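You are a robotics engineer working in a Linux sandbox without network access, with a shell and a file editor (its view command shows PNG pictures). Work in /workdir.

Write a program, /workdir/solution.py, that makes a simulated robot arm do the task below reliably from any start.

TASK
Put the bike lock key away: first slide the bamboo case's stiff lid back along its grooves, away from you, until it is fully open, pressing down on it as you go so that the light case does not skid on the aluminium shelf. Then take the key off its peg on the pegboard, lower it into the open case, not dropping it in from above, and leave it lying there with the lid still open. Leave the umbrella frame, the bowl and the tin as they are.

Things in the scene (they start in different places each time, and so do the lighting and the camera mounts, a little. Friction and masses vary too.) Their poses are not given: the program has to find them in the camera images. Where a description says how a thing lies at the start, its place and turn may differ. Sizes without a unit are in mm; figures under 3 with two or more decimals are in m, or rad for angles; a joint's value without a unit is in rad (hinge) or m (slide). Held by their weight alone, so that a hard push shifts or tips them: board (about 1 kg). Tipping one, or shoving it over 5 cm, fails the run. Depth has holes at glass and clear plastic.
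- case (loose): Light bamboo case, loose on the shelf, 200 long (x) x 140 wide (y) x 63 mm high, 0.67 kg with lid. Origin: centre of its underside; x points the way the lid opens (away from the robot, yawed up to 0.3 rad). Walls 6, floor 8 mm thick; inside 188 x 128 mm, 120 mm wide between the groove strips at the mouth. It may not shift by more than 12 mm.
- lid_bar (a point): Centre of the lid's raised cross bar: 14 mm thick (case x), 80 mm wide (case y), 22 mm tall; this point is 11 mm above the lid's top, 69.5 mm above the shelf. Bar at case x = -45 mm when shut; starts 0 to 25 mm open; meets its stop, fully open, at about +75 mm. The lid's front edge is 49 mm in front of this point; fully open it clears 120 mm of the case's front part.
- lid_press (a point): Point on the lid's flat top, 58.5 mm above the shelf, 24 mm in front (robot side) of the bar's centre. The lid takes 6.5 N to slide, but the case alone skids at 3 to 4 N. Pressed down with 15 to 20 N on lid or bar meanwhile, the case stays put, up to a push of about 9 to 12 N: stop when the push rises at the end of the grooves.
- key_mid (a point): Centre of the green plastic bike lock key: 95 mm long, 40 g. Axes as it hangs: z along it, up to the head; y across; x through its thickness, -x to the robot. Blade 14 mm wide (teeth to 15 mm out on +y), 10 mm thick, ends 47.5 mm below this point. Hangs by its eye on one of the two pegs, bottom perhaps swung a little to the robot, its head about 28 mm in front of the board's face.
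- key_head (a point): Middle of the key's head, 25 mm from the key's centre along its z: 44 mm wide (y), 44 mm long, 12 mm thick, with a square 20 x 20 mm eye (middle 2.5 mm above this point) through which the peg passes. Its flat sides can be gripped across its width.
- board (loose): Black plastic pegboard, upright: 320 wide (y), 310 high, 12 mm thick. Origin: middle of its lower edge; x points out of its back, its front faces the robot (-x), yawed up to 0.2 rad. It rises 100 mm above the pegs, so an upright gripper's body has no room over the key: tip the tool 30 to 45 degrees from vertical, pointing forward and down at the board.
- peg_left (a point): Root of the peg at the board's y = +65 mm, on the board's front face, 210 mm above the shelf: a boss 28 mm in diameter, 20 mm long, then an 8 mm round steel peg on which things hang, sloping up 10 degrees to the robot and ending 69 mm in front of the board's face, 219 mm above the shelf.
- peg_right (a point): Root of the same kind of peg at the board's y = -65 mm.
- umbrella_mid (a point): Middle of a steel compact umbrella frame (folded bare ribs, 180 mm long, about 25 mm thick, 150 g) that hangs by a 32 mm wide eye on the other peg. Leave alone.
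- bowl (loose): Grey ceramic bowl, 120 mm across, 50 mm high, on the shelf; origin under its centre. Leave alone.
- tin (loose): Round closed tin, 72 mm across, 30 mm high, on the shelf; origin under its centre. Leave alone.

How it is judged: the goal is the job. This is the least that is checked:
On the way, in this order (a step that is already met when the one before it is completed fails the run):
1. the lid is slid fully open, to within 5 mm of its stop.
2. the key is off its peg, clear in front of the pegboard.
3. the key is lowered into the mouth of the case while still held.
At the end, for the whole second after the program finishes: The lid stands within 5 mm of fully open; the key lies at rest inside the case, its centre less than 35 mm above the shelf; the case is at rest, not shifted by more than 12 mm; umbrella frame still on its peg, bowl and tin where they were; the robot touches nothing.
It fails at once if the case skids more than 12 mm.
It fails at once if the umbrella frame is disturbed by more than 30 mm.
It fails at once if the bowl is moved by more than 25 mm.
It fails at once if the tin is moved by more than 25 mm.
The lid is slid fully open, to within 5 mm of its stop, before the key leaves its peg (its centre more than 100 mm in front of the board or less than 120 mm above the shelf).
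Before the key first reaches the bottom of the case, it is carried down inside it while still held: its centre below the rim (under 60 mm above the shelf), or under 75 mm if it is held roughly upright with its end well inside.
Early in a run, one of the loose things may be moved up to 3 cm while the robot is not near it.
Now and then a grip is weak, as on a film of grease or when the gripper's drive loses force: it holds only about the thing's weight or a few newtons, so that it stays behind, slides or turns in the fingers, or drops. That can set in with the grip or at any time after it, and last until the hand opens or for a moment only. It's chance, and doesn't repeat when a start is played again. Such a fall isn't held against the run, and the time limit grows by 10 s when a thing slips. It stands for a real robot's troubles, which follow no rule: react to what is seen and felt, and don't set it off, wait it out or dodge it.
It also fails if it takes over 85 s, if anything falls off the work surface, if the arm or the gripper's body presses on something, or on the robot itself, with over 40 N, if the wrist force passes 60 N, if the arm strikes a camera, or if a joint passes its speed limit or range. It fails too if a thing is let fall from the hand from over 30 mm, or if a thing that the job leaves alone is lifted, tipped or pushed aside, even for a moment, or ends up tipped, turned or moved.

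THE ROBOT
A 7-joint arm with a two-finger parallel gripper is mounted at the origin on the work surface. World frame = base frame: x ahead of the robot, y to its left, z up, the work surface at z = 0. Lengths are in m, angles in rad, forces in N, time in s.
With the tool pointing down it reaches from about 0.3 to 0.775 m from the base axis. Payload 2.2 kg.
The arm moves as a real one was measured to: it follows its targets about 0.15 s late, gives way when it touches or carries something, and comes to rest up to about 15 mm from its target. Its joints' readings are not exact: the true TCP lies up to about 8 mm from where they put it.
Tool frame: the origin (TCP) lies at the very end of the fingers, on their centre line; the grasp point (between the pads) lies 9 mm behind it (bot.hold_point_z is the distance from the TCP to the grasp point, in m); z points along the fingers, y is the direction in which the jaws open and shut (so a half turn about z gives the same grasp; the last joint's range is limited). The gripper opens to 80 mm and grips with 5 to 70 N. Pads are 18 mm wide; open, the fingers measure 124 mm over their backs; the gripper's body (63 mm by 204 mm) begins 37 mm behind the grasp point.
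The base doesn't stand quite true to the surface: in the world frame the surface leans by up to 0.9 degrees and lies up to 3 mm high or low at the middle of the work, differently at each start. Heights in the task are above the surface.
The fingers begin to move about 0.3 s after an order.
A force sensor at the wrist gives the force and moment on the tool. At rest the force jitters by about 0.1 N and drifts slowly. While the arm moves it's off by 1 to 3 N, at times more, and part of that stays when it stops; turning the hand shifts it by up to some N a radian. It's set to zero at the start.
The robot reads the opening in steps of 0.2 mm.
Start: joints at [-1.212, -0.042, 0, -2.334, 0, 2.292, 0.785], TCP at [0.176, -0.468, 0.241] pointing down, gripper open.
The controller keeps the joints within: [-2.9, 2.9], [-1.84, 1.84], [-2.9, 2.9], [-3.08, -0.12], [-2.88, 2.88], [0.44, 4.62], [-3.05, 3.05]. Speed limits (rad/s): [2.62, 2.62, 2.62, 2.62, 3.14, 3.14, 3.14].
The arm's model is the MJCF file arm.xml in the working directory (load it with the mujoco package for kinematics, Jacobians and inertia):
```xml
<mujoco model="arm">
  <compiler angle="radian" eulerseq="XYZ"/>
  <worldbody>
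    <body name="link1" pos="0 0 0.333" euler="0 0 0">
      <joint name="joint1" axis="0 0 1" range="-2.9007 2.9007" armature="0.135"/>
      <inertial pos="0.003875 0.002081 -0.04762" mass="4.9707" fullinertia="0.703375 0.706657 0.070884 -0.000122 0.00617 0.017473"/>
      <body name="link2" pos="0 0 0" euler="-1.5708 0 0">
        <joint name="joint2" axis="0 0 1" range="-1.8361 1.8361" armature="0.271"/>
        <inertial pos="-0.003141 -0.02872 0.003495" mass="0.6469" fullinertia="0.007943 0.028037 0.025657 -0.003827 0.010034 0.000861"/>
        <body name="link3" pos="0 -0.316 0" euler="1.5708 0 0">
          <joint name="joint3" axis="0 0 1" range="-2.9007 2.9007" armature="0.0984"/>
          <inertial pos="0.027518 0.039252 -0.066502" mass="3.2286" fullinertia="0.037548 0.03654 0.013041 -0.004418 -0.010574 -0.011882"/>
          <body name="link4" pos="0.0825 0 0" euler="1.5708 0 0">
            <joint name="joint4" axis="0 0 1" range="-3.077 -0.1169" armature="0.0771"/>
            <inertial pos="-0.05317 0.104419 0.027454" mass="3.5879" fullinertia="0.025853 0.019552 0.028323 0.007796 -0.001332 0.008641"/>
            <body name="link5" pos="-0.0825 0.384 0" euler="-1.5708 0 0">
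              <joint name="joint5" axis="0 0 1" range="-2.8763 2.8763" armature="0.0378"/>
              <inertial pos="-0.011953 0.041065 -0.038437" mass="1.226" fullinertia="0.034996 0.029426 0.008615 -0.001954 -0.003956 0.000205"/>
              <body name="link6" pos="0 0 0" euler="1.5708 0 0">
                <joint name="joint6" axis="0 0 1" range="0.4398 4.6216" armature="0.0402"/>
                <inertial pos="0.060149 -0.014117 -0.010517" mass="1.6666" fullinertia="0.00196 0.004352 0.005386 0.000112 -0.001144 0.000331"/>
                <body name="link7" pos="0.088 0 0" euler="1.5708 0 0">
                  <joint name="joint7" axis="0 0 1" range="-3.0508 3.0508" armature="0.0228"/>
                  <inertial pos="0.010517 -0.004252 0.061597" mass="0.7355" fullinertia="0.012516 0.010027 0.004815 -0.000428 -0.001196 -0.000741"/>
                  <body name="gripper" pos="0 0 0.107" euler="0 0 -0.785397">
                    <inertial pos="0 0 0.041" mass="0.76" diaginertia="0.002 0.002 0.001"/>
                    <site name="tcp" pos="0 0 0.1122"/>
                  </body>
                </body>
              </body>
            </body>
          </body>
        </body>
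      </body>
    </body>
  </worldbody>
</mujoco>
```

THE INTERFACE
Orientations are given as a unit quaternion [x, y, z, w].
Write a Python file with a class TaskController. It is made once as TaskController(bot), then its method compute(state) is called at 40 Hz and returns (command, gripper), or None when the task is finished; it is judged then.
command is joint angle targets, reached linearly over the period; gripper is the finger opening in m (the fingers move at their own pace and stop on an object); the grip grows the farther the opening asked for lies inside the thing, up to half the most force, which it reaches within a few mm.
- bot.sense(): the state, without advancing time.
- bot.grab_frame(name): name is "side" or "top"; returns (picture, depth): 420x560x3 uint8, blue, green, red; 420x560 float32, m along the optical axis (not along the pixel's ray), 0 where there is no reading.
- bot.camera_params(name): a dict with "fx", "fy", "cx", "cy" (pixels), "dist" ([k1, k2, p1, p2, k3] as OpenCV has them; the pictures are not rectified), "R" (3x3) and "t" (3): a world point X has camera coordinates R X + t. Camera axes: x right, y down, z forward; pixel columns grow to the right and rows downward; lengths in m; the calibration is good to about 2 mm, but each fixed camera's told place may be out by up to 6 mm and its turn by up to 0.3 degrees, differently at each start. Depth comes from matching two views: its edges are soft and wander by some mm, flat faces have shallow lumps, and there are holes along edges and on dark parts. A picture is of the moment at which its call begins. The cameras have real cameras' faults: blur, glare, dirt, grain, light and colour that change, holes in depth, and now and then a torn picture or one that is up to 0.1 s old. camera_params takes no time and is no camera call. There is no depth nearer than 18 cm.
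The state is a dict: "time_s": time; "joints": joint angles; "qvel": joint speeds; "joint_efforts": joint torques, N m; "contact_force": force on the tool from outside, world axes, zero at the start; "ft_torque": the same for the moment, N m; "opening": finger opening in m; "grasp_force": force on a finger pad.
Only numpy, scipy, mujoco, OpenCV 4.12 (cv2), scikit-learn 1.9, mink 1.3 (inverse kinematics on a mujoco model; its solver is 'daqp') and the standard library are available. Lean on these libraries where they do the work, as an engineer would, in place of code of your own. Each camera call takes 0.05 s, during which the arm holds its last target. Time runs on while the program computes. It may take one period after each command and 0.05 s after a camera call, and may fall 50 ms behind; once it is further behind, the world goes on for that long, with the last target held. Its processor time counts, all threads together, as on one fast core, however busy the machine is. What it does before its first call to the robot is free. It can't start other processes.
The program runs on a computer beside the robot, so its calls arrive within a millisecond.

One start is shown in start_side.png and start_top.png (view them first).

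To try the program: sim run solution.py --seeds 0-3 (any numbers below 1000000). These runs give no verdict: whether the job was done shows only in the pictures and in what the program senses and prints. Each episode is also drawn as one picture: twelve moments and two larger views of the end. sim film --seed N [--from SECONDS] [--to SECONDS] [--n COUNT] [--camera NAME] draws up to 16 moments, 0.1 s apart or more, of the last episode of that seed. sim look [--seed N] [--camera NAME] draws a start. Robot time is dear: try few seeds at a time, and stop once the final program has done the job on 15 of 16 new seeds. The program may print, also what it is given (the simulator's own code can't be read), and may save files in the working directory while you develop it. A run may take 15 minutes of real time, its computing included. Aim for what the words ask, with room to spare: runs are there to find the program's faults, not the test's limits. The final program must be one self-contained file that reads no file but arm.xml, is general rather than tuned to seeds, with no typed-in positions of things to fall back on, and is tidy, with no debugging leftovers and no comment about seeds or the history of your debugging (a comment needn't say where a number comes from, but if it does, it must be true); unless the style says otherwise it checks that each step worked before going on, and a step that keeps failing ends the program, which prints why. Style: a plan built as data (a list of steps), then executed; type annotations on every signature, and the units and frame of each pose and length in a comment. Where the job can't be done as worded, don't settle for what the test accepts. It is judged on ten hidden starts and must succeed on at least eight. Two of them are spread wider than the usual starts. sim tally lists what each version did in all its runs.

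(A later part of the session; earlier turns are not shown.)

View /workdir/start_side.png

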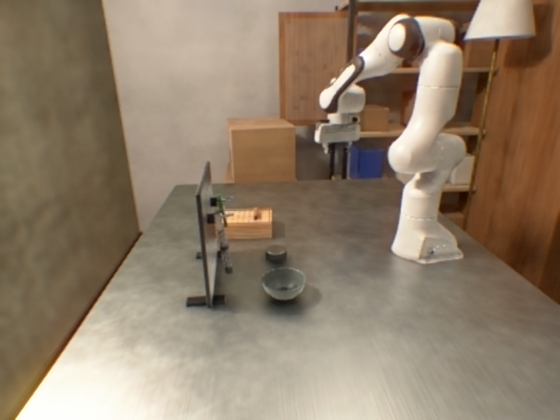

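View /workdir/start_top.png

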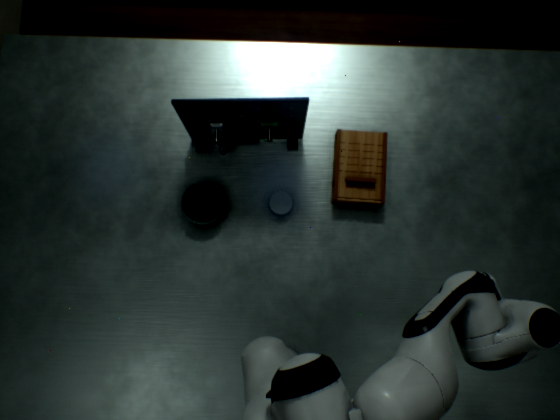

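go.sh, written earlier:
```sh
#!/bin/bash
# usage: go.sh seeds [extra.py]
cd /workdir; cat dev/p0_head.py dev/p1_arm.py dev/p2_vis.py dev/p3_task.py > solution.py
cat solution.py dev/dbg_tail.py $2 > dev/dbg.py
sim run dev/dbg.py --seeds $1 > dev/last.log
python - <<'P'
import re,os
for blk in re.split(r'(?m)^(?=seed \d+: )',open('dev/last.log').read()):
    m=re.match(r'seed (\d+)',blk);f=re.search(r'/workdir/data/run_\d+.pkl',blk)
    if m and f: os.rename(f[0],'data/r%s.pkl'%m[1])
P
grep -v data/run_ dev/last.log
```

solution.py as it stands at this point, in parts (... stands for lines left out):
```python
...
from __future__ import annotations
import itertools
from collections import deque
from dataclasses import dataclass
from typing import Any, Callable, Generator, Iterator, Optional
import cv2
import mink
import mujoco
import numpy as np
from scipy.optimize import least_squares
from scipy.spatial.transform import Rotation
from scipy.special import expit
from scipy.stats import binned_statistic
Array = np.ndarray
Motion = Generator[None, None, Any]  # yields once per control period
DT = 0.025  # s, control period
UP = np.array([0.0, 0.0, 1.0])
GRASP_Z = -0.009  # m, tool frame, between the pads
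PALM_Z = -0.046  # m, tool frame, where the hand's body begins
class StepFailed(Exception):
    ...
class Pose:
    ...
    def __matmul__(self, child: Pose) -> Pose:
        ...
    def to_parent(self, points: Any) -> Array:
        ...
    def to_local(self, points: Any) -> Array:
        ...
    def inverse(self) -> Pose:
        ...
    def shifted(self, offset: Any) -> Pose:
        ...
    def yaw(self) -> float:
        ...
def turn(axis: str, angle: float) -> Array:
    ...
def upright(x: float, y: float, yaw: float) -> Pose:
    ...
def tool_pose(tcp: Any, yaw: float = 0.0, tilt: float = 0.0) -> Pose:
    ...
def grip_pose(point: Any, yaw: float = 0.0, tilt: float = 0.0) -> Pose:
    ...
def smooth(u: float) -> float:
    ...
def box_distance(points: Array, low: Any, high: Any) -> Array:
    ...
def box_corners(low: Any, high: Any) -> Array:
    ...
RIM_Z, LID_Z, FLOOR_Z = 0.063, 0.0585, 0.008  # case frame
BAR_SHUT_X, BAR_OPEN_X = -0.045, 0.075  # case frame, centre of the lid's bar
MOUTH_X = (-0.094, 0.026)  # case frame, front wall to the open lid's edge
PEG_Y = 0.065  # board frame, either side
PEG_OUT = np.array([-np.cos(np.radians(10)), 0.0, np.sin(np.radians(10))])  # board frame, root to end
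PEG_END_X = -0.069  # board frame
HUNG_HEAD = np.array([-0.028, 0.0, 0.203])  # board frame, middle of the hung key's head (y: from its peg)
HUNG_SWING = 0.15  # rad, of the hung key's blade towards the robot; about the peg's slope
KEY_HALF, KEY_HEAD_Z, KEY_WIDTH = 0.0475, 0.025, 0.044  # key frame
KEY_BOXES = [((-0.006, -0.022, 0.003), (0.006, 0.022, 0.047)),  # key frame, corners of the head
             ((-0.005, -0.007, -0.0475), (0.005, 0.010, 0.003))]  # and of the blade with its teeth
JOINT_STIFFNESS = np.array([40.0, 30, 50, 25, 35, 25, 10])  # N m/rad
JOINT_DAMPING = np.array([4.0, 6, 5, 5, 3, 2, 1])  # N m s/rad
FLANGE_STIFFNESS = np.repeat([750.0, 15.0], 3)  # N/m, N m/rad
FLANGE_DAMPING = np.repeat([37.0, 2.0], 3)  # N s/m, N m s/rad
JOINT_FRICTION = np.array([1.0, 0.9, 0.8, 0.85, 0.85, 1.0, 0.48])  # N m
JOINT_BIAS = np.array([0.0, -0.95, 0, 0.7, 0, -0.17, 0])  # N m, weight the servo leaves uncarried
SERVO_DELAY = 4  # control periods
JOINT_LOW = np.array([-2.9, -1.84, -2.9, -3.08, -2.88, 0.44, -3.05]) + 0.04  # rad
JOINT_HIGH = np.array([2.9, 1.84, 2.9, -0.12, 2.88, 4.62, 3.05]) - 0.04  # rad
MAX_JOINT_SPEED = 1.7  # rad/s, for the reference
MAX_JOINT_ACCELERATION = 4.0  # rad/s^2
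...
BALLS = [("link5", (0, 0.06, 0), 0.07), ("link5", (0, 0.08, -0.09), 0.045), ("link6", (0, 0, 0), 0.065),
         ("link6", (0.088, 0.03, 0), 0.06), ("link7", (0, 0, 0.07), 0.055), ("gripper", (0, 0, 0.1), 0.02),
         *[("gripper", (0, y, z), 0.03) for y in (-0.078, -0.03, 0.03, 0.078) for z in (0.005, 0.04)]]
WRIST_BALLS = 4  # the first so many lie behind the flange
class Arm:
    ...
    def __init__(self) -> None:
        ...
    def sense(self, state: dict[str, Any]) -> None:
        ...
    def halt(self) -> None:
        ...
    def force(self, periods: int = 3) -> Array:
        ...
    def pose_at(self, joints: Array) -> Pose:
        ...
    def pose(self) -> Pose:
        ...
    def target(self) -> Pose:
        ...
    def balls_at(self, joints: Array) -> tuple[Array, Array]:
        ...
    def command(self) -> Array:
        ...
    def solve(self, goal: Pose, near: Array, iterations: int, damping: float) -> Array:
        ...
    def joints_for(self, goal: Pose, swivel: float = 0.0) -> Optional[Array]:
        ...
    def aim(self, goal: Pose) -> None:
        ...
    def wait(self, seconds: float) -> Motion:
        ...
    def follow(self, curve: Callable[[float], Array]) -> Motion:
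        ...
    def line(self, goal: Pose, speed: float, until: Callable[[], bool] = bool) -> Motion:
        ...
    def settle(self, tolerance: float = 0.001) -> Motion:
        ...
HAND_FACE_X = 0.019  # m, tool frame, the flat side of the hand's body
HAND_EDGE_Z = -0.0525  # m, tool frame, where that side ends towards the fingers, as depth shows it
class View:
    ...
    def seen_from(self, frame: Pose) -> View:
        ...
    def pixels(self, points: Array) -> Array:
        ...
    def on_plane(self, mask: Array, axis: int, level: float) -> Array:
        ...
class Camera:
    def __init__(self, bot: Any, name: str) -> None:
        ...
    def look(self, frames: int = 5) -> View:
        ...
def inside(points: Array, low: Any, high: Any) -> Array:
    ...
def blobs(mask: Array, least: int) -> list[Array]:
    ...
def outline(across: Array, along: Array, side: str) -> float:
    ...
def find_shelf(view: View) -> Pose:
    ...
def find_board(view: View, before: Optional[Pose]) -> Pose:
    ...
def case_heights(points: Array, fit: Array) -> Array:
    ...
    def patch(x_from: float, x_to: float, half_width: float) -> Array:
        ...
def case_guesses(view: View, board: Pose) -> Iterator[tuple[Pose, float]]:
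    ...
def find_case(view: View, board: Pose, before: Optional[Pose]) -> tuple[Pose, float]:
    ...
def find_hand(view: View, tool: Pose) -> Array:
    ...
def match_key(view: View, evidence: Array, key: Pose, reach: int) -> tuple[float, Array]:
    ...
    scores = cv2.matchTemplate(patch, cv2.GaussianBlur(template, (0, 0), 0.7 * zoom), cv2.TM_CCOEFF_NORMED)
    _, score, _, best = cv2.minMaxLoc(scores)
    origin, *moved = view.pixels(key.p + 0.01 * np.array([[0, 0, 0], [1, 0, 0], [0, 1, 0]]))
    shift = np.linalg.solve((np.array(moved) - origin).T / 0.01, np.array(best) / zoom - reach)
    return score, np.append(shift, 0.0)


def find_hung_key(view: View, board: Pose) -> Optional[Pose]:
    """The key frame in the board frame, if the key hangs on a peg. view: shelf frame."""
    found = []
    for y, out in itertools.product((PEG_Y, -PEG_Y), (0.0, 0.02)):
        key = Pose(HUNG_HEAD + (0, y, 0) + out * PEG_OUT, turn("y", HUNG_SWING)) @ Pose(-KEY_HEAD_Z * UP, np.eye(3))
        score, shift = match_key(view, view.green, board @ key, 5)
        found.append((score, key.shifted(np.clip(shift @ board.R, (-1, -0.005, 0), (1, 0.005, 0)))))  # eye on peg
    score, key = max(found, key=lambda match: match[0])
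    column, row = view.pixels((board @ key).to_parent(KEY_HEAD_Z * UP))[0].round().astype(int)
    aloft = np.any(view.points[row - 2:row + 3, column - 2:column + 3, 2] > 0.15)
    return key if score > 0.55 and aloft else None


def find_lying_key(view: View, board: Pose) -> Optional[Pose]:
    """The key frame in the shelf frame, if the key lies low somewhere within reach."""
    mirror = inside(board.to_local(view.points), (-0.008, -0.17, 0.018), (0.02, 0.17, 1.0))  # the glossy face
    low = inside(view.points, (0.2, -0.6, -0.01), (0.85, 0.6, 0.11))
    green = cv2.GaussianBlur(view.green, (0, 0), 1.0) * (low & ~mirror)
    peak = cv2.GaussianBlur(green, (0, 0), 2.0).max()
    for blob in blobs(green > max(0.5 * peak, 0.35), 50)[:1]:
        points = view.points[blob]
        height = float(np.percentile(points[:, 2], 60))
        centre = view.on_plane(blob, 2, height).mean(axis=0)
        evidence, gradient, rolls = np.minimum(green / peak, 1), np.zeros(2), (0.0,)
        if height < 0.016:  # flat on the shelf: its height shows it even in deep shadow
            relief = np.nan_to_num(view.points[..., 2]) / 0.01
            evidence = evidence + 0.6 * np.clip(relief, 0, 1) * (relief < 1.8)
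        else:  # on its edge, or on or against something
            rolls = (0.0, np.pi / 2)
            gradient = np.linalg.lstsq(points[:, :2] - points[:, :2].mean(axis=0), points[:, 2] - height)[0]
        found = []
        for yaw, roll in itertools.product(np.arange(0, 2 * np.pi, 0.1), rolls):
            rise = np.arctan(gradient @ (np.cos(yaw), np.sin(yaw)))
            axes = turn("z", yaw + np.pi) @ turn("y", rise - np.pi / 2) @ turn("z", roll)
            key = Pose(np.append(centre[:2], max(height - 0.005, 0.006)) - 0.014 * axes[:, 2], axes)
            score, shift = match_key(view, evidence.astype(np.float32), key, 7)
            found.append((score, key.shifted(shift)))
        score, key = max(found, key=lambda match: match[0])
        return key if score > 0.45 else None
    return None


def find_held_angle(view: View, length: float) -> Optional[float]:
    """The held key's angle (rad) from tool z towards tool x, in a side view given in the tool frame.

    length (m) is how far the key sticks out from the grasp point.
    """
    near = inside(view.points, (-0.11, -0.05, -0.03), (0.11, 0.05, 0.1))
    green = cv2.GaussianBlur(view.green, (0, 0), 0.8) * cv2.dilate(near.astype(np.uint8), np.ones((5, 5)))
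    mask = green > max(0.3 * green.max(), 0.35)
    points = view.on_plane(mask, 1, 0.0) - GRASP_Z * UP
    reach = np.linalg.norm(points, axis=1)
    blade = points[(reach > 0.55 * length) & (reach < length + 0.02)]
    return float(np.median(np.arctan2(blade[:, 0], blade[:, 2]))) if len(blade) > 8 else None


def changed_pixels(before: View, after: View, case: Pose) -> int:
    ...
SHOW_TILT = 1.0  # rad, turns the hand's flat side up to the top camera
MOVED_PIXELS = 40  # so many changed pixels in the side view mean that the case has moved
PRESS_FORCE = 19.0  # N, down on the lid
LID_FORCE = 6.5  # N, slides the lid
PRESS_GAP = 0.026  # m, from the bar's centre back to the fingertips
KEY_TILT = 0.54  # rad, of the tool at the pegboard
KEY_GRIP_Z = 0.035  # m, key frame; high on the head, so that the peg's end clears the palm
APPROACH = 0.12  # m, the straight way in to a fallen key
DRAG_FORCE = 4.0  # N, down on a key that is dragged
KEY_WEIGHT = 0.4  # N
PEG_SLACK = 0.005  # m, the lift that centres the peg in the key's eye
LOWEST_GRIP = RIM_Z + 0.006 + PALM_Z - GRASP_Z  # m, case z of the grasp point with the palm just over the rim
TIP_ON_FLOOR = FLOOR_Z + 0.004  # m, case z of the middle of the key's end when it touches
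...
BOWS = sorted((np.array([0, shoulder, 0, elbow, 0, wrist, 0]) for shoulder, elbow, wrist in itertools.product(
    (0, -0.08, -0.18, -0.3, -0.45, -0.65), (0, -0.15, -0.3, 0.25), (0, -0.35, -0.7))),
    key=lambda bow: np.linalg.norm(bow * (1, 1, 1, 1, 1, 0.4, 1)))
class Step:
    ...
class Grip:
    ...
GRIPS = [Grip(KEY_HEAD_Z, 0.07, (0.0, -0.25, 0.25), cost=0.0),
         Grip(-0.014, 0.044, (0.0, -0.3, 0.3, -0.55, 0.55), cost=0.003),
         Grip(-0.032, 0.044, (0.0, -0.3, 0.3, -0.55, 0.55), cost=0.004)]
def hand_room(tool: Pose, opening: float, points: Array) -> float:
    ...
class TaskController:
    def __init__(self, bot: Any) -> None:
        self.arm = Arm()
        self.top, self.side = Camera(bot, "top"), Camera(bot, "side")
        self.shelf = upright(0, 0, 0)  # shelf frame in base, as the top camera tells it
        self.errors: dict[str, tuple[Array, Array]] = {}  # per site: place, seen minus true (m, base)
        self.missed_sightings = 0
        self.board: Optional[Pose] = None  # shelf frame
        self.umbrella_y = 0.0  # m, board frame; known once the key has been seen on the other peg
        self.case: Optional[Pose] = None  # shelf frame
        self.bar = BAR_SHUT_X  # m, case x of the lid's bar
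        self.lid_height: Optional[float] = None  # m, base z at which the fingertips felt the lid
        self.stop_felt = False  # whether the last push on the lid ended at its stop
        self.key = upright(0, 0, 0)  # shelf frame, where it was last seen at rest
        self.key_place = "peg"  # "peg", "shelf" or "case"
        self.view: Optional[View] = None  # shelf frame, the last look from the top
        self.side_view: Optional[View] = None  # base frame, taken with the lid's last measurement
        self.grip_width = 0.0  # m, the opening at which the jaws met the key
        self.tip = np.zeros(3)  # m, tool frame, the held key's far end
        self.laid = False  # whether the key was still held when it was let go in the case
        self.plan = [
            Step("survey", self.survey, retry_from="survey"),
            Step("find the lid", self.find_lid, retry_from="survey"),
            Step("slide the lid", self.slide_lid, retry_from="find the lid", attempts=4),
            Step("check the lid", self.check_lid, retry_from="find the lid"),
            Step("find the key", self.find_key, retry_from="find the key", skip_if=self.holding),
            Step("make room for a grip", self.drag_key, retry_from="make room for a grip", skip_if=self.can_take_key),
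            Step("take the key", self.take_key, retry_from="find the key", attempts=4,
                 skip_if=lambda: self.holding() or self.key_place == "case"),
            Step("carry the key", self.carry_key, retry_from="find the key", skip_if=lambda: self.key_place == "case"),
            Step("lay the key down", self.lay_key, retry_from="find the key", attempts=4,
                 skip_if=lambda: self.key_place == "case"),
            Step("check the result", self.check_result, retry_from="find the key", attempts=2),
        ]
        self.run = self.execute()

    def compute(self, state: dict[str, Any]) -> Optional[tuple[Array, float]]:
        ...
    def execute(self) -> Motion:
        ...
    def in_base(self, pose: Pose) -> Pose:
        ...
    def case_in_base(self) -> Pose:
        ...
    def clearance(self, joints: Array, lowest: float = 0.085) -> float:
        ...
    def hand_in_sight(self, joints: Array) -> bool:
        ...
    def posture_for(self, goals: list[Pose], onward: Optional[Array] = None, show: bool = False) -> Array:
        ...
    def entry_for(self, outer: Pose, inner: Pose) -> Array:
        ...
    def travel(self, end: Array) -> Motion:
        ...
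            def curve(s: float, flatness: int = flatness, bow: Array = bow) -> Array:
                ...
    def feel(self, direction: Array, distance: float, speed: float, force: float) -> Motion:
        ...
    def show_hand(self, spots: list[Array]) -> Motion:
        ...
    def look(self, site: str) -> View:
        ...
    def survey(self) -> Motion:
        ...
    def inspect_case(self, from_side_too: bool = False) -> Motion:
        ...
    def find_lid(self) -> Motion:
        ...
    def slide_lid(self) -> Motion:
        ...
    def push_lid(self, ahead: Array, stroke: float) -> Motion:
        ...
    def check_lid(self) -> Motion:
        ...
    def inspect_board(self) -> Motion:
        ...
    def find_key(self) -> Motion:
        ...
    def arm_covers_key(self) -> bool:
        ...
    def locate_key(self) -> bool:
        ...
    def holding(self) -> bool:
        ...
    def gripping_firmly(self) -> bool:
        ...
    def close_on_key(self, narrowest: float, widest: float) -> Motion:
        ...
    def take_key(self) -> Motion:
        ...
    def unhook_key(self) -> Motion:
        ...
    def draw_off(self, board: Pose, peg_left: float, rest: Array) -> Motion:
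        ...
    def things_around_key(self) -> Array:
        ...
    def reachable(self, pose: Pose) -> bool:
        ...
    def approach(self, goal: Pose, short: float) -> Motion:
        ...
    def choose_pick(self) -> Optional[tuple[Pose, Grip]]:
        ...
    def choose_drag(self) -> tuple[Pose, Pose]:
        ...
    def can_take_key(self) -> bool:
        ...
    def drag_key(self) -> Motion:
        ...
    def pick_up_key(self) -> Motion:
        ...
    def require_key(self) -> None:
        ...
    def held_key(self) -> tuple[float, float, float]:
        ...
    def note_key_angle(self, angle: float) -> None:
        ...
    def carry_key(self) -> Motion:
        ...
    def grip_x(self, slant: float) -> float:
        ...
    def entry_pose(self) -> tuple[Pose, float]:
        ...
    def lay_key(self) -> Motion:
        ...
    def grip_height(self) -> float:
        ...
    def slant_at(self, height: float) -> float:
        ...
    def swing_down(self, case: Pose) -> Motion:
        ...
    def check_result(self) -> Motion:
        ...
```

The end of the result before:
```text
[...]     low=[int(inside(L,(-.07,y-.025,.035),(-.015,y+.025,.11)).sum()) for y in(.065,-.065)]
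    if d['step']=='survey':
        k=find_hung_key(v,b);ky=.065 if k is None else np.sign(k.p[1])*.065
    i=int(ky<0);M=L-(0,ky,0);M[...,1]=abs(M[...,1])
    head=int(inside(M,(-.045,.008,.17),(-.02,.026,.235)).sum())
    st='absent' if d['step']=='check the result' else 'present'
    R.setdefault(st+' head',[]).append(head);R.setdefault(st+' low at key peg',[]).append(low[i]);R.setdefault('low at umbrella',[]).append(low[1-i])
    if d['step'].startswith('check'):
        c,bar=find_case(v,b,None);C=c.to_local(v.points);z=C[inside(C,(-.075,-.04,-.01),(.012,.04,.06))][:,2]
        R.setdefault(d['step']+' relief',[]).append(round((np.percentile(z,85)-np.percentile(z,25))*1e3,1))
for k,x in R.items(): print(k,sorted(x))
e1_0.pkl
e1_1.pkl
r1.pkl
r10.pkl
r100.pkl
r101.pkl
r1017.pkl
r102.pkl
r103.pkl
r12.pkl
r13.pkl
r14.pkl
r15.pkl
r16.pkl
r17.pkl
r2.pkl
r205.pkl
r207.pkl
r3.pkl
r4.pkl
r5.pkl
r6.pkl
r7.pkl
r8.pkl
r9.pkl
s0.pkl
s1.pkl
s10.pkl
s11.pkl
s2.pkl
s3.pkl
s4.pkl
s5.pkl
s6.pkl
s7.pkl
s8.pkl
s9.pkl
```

```bash
cd /workdir && sed -n 278,415p dev/p3_task.py; cat dev/t_vis.py | head -30
```

```text
            self.side_view = self.side.look(3)
        view = self.look("case")
        self.board = find_board(view, self.board)
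        self.case, self.bar = find_case(view, self.board, self.case)

    def find_lid(self) -> Motion:
        """Measure the case and its lid, and keep a side view to tell later whether it has moved."""
        yield from self.inspect_case(from_side_too=True)

    def slide_lid(self) -> Motion:
        """Press the shut fingers on the lid just before its bar and push it to its stop."""
        arm, case = self.arm, self.case_in_base
        stroke = BAR_OPEN_X - self.bar
        hovers = [case @ tool_pose((self.bar - PRESS_GAP - 0.004 * abs(yaw), 0, LID_Z + 0.045), yaw)
                  for yaw in (0.0, -0.6, 0.6, -1.2, 1.2)]
        arm.jaws = 0.0
        yield from self.travel(self.posture_for(hovers, onward=case.R @ (stroke, 0, -0.045)))
        yield from arm.wait(0.2)
        if changed_pixels(self.side_view, self.side.look(3), case) > MOVED_PIXELS:
            raise StepFailed("the case has moved since it was measured")
        yield from arm.line(arm.target.shifted(-0.028 * UP), 0.05)
        yield from arm.settle()
        touched = yield from self.feel(-UP, 0.035, 0.02, 3.0)
        height = case.to_local(arm.pose.p)[2] - LID_Z
        on_lid = touched and abs(height) < 0.013
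        if on_lid:
            self.lid_height = arm.pose.p[2]
            yield from self.push_lid(case.R[:, 0], stroke)
        yield from arm.line(arm.target.shifted(0.06 * UP - 0.004 * case.R[:, 0]), 0.08)
        if not on_lid:
            raise StepFailed("the fingers did not land on the lid")

    def push_lid(self, ahead: Array, stroke: float) -> Motion:
        """Push along ahead (base frame) under a steady downward force until the stop, due after stroke (m)."""
        arm = self.arm
        start = arm.target
        rest = np.median(list(arm.forces)[-20:-6], axis=0)
        extra, gone, speed, sliding = 0.0, 0.0, 0.0, []
        arm.stiff = False
        for time in np.arange(0, 9, DT):
            press = PRESS_FORCE * min(1.0, time / 0.4)
            felt = arm.force(3) - rest
            if time > 0.55:
                extra = np.clip(extra + 2.0 * DT * (press - felt[2]), -8, 8)
            moved = (arm.pose.p - start.p) @ ahead
            if time > 0.8:
                speed = min(speed + 0.1 * DT, float(np.interp(stroke - gone, (0.012, 0.03), (0.012, 0.045))))
                gone += speed * DT
            arm.push = -(press + extra) * UP + ahead * LID_FORCE * min(1.0, gone / 0.005)
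            goal = start.p + gone * ahead
            arm.aim(Pose(np.append(goal[:2], 0.8 * arm.target.p[2] + 0.2 * arm.pose.p[2]), start.R))
            yield
            resistance = -felt @ ahead
            if moved > 0.01 and stroke - moved > 0.008:
                sliding.append(resistance)
            usual = np.median(sliding[-30:]) if len(sliding) > 8 else LID_FORCE + 0.5
            self.stop_felt = stroke - moved < 0.012 and resistance > usual + 2.2
            if self.stop_felt or resistance > 12 or moved > stroke + 0.008:
                break
        arm.halt()
        pressing = arm.push * UP
        for share in np.clip(np.linspace(1.5, 0, 16), 0, 1):
            arm.push = share * pressing
            yield
        arm.stiff = True

    def check_lid(self) -> Motion:
        """See that the lid is open; the picture has to prove more if the stop was not felt."""
        yield from self.inspect_case()
        if self.bar < BAR_OPEN_X - (0.005 if self.stop_felt else 0.001):
            raise StepFailed(f"the lid is {1000 * (BAR_OPEN_X - self.bar):.0f} mm short of its stop")

    # -------------------------------------------------------------- the key

    def inspect_board(self) -> Motion:
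        """Hold the hand in front of the board and measure both in one view."""
        spots = [(-0.14, 0, 0.25), (-0.12, 0.1, 0.27), (-0.08, 0.1, 0.37), (-0.03, 0.1, 0.39)]  # m, board frame
        yield from self.show_hand(list(self.board.to_parent(spots)))
        self.board = find_board(self.look("board"), self.board)

    def find_key(self) -> Motion:
        """Find the key on its peg or, if it has slipped from the hand, wherever it lies."""
        self.arm.jaws = 0.07
        viewpoints = [self.inspect_board, self.inspect_case]
        found = False
        for inspect in viewpoints if self.key_place == "peg" else reversed(viewpoints):
            yield from inspect()
            found = self.locate_key() or found
            if found and not (self.key_place == "shelf" and self.arm_covers_key()):
                return
        if not found:
            raise StepFailed("the key is not in view")

    def arm_covers_key(self) -> bool:
        """Whether, in the last view, the arm comes so near the lying key that it may hide part of it."""
        column, row = self.view.pixels(self.key.p)[0].round().astype(int)
        around = self.board.to_local(self.view.points[row - 20:row + 21, column - 20:column + 21])
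        return np.sum((around[..., 2] > 0.14) & (around[..., 0] < -0.1)) > 20

    def locate_key(self) -> bool:
        """Set the key's pose and place from the last view; return whether it shows the key."""
        hung = find_hung_key(self.view, self.board)
        if hung is not None:
            self.key, self.key_place = self.board @ hung, "peg"
            self.umbrella_y = -np.copysign(PEG_Y, hung.p[1])
            return True
        key = find_lying_key(self.view, self.board)
        if key is None:
            return False
        in_case = inside(self.case.to_local(key.p), (-0.1, -0.07, -1), (0.1, 0.07, 0.04))
        self.key, self.key_place = key, "case" if in_case else "shelf"
        return True

    def holding(self) -> bool:
        """Whether the jaws were shut on the key and something still keeps them apart."""
        return self.arm.jaws < self.grip_width and self.arm.state["opening"] > self.arm.jaws + 0.005

    def gripping_firmly(self) -> bool:
        return self.holding() and self.arm.state["grasp_force"] > 10

    def close_on_key(self, narrowest: float, widest: float) -> Motion:
        """Shut the jaws; return whether they stopped firmly at an opening in this range (m)."""
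        arm = self.arm
        arm.jaws = max(0.0, narrowest - 0.012)
        openings = [arm.state["opening"]]
        for _ in range(80):
            openings.append(arm.state["opening"])
            if openings[-1] < openings[0] - 0.002 and np.ptp(openings[-6:]) < 0.0003:
                break
            yield
        self.grip_width = arm.state["opening"]
        ends = arm.pose.to_local(self.in_base(self.key).to_parent([-KEY_HALF * UP, KEY_HALF * UP]))
        x, y, z = ends[np.argmax(np.linalg.norm(ends, axis=1))]
        self.tip = np.array([np.copysign(np.hypot(x, y), x), 0.0, z])
        return narrowest < self.grip_width < widest and self.gripping_firmly()

    def take_key(self) -> Motion:
        yield from self.unhook_key() if self.key_place == "peg" else self.pick_up_key()
import sys,time;sys.path.insert(0,'dev')
exec(open('dev/p0_head.py').read()+open('dev/p2_vis.py').read())
from lib import *
np.set_printoptions(precision=4,suppress=True,linewidth=170)
class B:
    def __init__(s,d): s.d=d;s.k=0
    def camera_params(s,n): return s.d[n+'_p']
    def grab_frame(s,n): s.k+=1;return s.d[n][s.k%len(s.d[n])]
if __name__=='__main__':
  for i in range(12):
    c=Camera(B(load(i)),'top');t=time.process_time();v=c.look();t1=time.process_time();v=v.seen_from(find_shelf(v));b=find_board(v,None);b2=find_board(v,b);cs,bar=find_case(v);t2=time.process_time();k=find_hung_key(v,b);t3=time.process_time()
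    print(i,b.p[:2],round(b.yaw,3),(b2.p-b.p)[:2],cs.p[:2],round(cs.yaw,3),round(bar,4),k.to_parent(KEY_HEAD_Z*UP),k.R[0,2].round(2),np.round(match_key(v,b@k,2)[0],2),np.diff([t,t1,t2,t3]).round(2),v.green.max())
  for e in (0,1):
    log,shots=pickle.load(open(f'data/e1_{e}.pkl','rb'))
    for k in(2,3,4):
        try:print(find_hand(Camera(B(shots[k]),'top').look(3),Pose(*shots[k]['fk']))*1e3)
        except StepFailed as x: print(x)
```

```bash
cd /workdir && cat > dev/t_depth2.py <<'E'
import sys,glob,re;sys.path.insert(0,'dev')
from t_vis import *
for f in sorted(glob.glob('data/r*.pkl')):
  log,shots,fr=pickle.load(open(f,'rb'));sh=None
  for (t,n),d in shots.items():
    if n!='top' or d['step'] not in('survey','find the key','check the result'): continue
    if d['step']=='find the key' and t>21: continue
    v=Camera(B(d),'top').look();sh=sh or find_shelf(v);v=v.seen_from(sh);b=find_board(v,Pose(*fr['board']));L=b.to_local(v.points)
    k=find_hung_key(v,b)
    if d['step']=='survey':
        ky=.065 if k is None else np.sign(k.p[1])*.065;continue
    o=[]
    for y in(ky,-ky):
      M=L-(0,y,0);M[...,1]=abs(M[...,1])
      h=M[inside(M,(-.06,.008,.17),(-.02,.026,.235))]
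      o+=[len(h),int(inside(M,(-.07,-1,.06),(-.015,.025,.11)).sum()),int(inside(M,(-.07,-1,.035),(-.015,.025,.11)).sum()),'|']
      if y==ky: hx=np.median(h[:,0]) if len(h) else np.nan
    print(f[5:],d['step'][:9],*o,round(hx*1e3,1),k and (k.to_parent(KEY_HEAD_Z*UP)[0]*1e3).round(1))
E
python dev/t_depth2.py
```

```text
r1.pkl find the  93 3 9 | 37 37 56 | -29.2 -28.0
r1.pkl check the 0 0 0 | 37 39 52 | nan None
r10.pkl find the  106 1 3 | 60 44 71 | -32.4 -29.8
r10.pkl check the 0 0 2 | 59 49 71 | nan None
r100.pkl find the  114 5 5 | 51 39 59 | -32.8 -28.8
r100.pkl check the 8 0 0 | 42 36 57 | -25.0 None
r101.pkl find the  94 5 8 | 47 54 79 | -29.5 -30.4
r101.pkl check the 4 0 0 | 52 58 83 | -27.7 None
r1017.pkl find the  89 0 2 | 48 46 67 | -32.0 -27.9
r1017.pkl check the 0 0 3 | 46 48 64 | nan None
r102.pkl find the  113 1 5 | 63 46 66 | -32.1 -27.3
r102.pkl check the 2 0 0 | 50 54 72 | -21.5 None
r103.pkl find the  38 0 0 | 36 17 22 | -29.3 -26.9
r103.pkl check the 2 0 0 | 35 22 32 | -24.5 None
r12.pkl find the  88 2 2 | 37 32 63 | -30.3 -28.5
r13.pkl find the  83 0 0 | 59 49 65 | -28.9 -27.0
r13.pkl check the 0 0 0 | 67 46 64 | nan None
r14.pkl find the  79 3 5 | 55 18 28 | -30.4 -29.8
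r14.pkl check the 0 0 1 | 52 41 62 | nan None
r15.pkl find the  104 2 8 | 58 35 54 | -30.1 -26.3
r15.pkl check the 0 1 3 | 52 34 53 | nan None
r16.pkl find the  89 0 2 | 49 61 84 | -29.5 -27.0
r16.pkl check the 0 0 0 | 44 57 81 | nan None
r17.pkl find the  89 0 2 | 48 46 67 | -32.0 -27.9
r17.pkl check the 0 0 3 | 46 48 64 | nan None
r2.pkl find the  91 0 1 | 42 45 66 | -29.8 -27.2
r2.pkl check the 0 0 5 | 49 39 59 | nan None
r205.pkl find the  81 1 1 | 40 19 29 | -30.2 -29.7
r205.pkl check the 0 0 0 | 34 24 36 | nan None
r207.pkl find the  83 7 13 | 42 24 36 | -29.7 None
r207.pkl find the  86 2 3 | 44 23 33 | -30.6 None
r3.pkl find the  103 4 8 | 43 38 64 | -31.6 -27.0
r3.pkl check the 2 2 3 | 47 41 63 | -25.6 None
r4.pkl find the  113 3 4 | 53 39 54 | -29.9 -28.5
r4.pkl check the 3 0 0 | 60 43 57 | -35.1 None
r5.pkl find the  111 5 6 | 45 37 56 | -29.7 -26.5
r5.pkl check the 0 0 0 | 50 38 55 | nan None
r6.pkl find the  131 7 7 | 59 38 61 | -30.6 -28.9
r6.pkl check the 0 0 0 | 63 33 51 | nan None
r7.pkl find the  116 2 5 | 38 49 78 | -31.3 -29.1
r7.pkl check the 4 0 0 | 40 58 80 | -35.7 None
r8.pkl find the  106 3 3 | 47 52 75 | -31.1 -31.7
r8.pkl check the 5 0 0 | 54 42 59 | -22.9 None
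r9.pkl find the  91 4 6 | 63 53 80 | -29.6 -28.3
r9.pkl check the 14 2 2 | 61 54 81 | -27.7 None
```

```bash
cd /workdir && python - <<'E'
p=open('dev/p2_vis.py').read()
a=p.index('def find_hung_key');b=p.index('def find_lying_key')
p=p[:a]+'''def hung_key(peg_y: float, out: float) -> Pose:
    """The key frame in the board frame, hung on the peg at peg_y (m) and drawn out (m) along it."""
    return Pose(HUNG_HEAD + (0, peg_y, 0) + out * PEG_OUT, turn("y", HUNG_SWING)) @ Pose(-KEY_HEAD_Z * UP, np.eye(3))


def find_hung_key(view: View, board: Pose) -> Optional[Pose]:
    """The key frame in the board frame, if its colour shows the key on a peg. view: shelf frame."""
    found = []
    for y, out in itertools.product((PEG_Y, -PEG_Y), (0.0, 0.02)):
        key = hung_key(y, out)
        score, shift = match_key(view, view.green, board @ key, 5)
        found.append((score, key.shifted(np.clip(shift @ board.R, (-1, -0.005, 0), (1, 0.005, 0)))))  # eye on peg
    score, key = max(found, key=lambda match: match[0])
    column, row = view.pixels((board @ key).to_parent(KEY_HEAD_Z * UP))[0].round().astype(int)
    aloft = np.any(view.points[row - 2:row + 3, column - 2:column + 3, 2] > 0.15)
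    return key if score > 0.55 and aloft else None


def find_shaded_key(view: View, board: Pose) -> Optional[Pose]:
    """Like find_hung_key, but by depth alone: something wide hangs on a peg, and not as low as the umbrella."""
    local = board.to_local(view.points)
    below = {y: inside(local, (-0.07, y - 0.025, 0.06), (-0.015, y + 0.025, 0.11)).sum() for y in (PEG_Y, -PEG_Y)}
    y = min(below, key=below.get)
    head = local[inside(local, (-0.06, y - 0.026, 0.17), (-0.02, y + 0.026, 0.235))]
    head = head[np.abs(head[:, 1] - y) > 0.008]  # beside the peg
    if len(head) < 27 or below[-y] < 2 * below[y] + 6:
        return None
    return hung_key(y, max(0.0, HUNG_HEAD[0] - 0.002 - float(np.median(head[:, 0]))))


'''+p[b:]
a=p.index('def find_held_angle')
p=p[:a]+'''def case_is_occupied(view: View, case: Pose) -> bool:
    """Whether depth shows something on the open case's floor. view and case: shelf frame."""
    local = case.to_local(view.points)
    heights = local[inside(local, (-0.075, -0.04, -0.01), (0.012, 0.04, 0.06)), 2]
    return len(heights) > 100 and bool(np.ptp(np.percentile(heights, (25, 85))) > 0.0065)


'''+p[a:]
open('dev/p2_vis.py','w').write(p)

p=open('dev/p3_task.py').read()
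p=p.replace('''        hung = find_hung_key(self.view, self.board)
''','''        hung = find_hung_key(self.view, self.board) or find_shaded_key(self.view, self.board)
''')
p=p.replace('''        if key is None:
            return False
        in_case''','''        if key is None:  # in deep shadow the key has no colour
            if self.key_place != "peg" and case_is_occupied(self.view, self.case):
                self.key_place = "case"
            return self.key_place == "case" and case_is_occupied(self.view, self.case)
        in_case''') if 0 else p.replace('''        if key is None:
            return False
        in_case''','''        if key is None:
            shaded = self.key_place != "peg" and case_is_occupied(self.view, self.case)
            if shaded:
                self.key_place = "case"
            return shaded
        in_case''')
p=p.replace('retry_from="find the key", attempts=4,\n                 skip_if=lambda: self.holding() or','retry_from="find the key", attempts=6,\n                 skip_if=lambda: self.holding() or')
p=p.replace('''        arm.jaws = 0.07
        yield from arm.wait(0.7)
        yield from arm.line(outer, 0.06)
        raise StepFailed("something is in the way" if blocked else "the grip on the key did not hold")
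''','''        grip = f"{arm.state['grasp_force']:.0f} N at an opening of {1000 * arm.state['opening']:.0f} mm"
        arm.jaws = 0.07
        yield from arm.wait(0.7)
        yield from arm.line(outer, 0.06)
        raise StepFailed("something is in the way" if blocked else f"the grip on the key did not hold ({grip})")
''')
open('dev/p3_task.py','w').write(p)
E
cat dev/p0_head.py dev/p1_arm.py dev/p2_vis.py dev/p3_task.py > solution.py; awk 'length>120' solution.py
cat > dev/t_depth3.py <<'E'
import sys,glob,re;sys.path.insert(0,'dev')
from t_vis import *
for f in sorted(glob.glob('data/r*.pkl')):
  log,shots,fr=pickle.load(open(f,'rb'));sh=None;o=[]
  for (t,n),d in shots.items():
    if n!='top' or d['step'] not in('survey','find the key','check the result','check the lid'): continue
    v=Camera(B(d),'top').look();sh=sh or find_shelf(v);v=v.seen_from(sh);b=find_board(v,Pose(*fr['board']))
    k=find_hung_key(v,b);s=find_shaded_key(v,b)
    o.append(d['step'][-3:]+':'+('-' if k is None else 'K')+('-' if s is None else 'S')+('' if not(k and s) else '%.0f'%(1e3*np.linalg.norm(k.p-s.p)))+('C' if d['step']!='survey' and case_is_occupied(v,Pose(*fr['case'])) else ''))
  print(f[5:],*o)
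E
python dev/t_depth3.py; dev/go.sh 207
```

```text
r1.pkl vey:KS1 lid:KS2 key:KS0 ult:--C
r10.pkl vey:KS1 lid:KS2 key:KS1 key:-- ult:--C
r100.pkl vey:KS3 lid:KS1 key:KS2 ult:--C
r101.pkl vey:KS1 lid:KS2 key:KS3 ult:--C
r1017.pkl vey:KS3 lid:KS3 key:KS3 ult:--C
r102.pkl vey:KS2 lid:KS1 key:KS3 ult:--C
r103.pkl vey:KS1 lid:KS3 key:KS3 ult:--C
r12.pkl vey:KS1 lid:KS3 key:KS3 key:-- key:-- key:-- key:--
r13.pkl vey:KS2 lid:KS2 key:KS1 key:-- ult:--C
r14.pkl vey:KS3 lid:KS1 key:KS3 key:-- key:-- ult:--C
r15.pkl vey:KS1 lid:KS2 key:KS2 key:-- key:-- ult:--C
r16.pkl vey:KS6 lid:KS5 key:KS5 key:-- ult:--C
r17.pkl vey:KS3 lid:KS3 key:KS3 ult:--C
r2.pkl vey:KS1 lid:KS1 key:KS1 ult:--C
r205.pkl vey:KS1 lid:KS2 key:KS2 ult:--C
r207.pkl vey:-S lid:-S key:-S key:-S key:-S key:-S key:-S key:-S
r3.pkl vey:KS3 lid:KS4 key:KS4 ult:--C
r4.pkl vey:KS2 lid:KS2 key:KS3 ult:--C
r5.pkl vey:KS2 lid:KS2 key:KS2 ult:--C
r6.pkl vey:KS1 lid:KS2 key:KS1 ult:--C
r7.pkl vey:KS1 lid:KS1 key:KS2 ult:--C
r8.pkl vey:KS1 lid:KS3 key:KS3 ult:--C
r9.pkl vey:KS4 lid:KS3 key:KS2 key:-- ult:--C
seed 207: ran (38.5 s, 1.02 s of it while the program computed)
  peaks (forces smoothed over 0.04 s; joint_speed as a share of its limit): {'wrist_N': 21.9, 'joint_speed': 0.55}
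  printed:
    0.0 survey: case [ 0.452  -0.1035] 0.056 bar -0.0223 board [0.5199 0.185 ] 0.06 err [0. 0. 0.]
    2.5 find the lid: case [ 0.4517 -0.1033] 0.058 bar -0.0231 board [0.5202 0.184 ] 0.06 err [-12.2635   1.9511   1.355 ]
    changed 0
    12.9 slide the lid: lid felt-seen 0.4
    14.8 check the lid: case [ 0.4519 -0.1048] 0.045 bar 0.0786 board [0.5199 0.1844] 0.06 err [-11.1504   1.76     0.6731]
    17.7 find the key: peg head [-0.0282  0.065   0.203 ] board [0.52   0.1834] err [-8.2161 -5.9084 -0.3458]
    24.8 take the key: grip 0.0437 35.0
    26.7 carry the key: 
    34.5 lay the key down: 
    36.4 check the result: case [ 0.4523 -0.1044] 0.043 bar 0.0775 board [0.5198 0.1844] 0.06 err [-10.6663   1.647    0.0051] key [-0.0372 -0.0019  0.0116]
    Done: the key lies in the open case.
    MOVED mm: bowl/tin [14.9  0.6] board [-0.4  0.4] -0.003 case [ 0.6 -1.1] -0.015 umbrella dz 3.8
seed 207 drawn, picture: /workdir/pics/film_62_207.png
1 run
```

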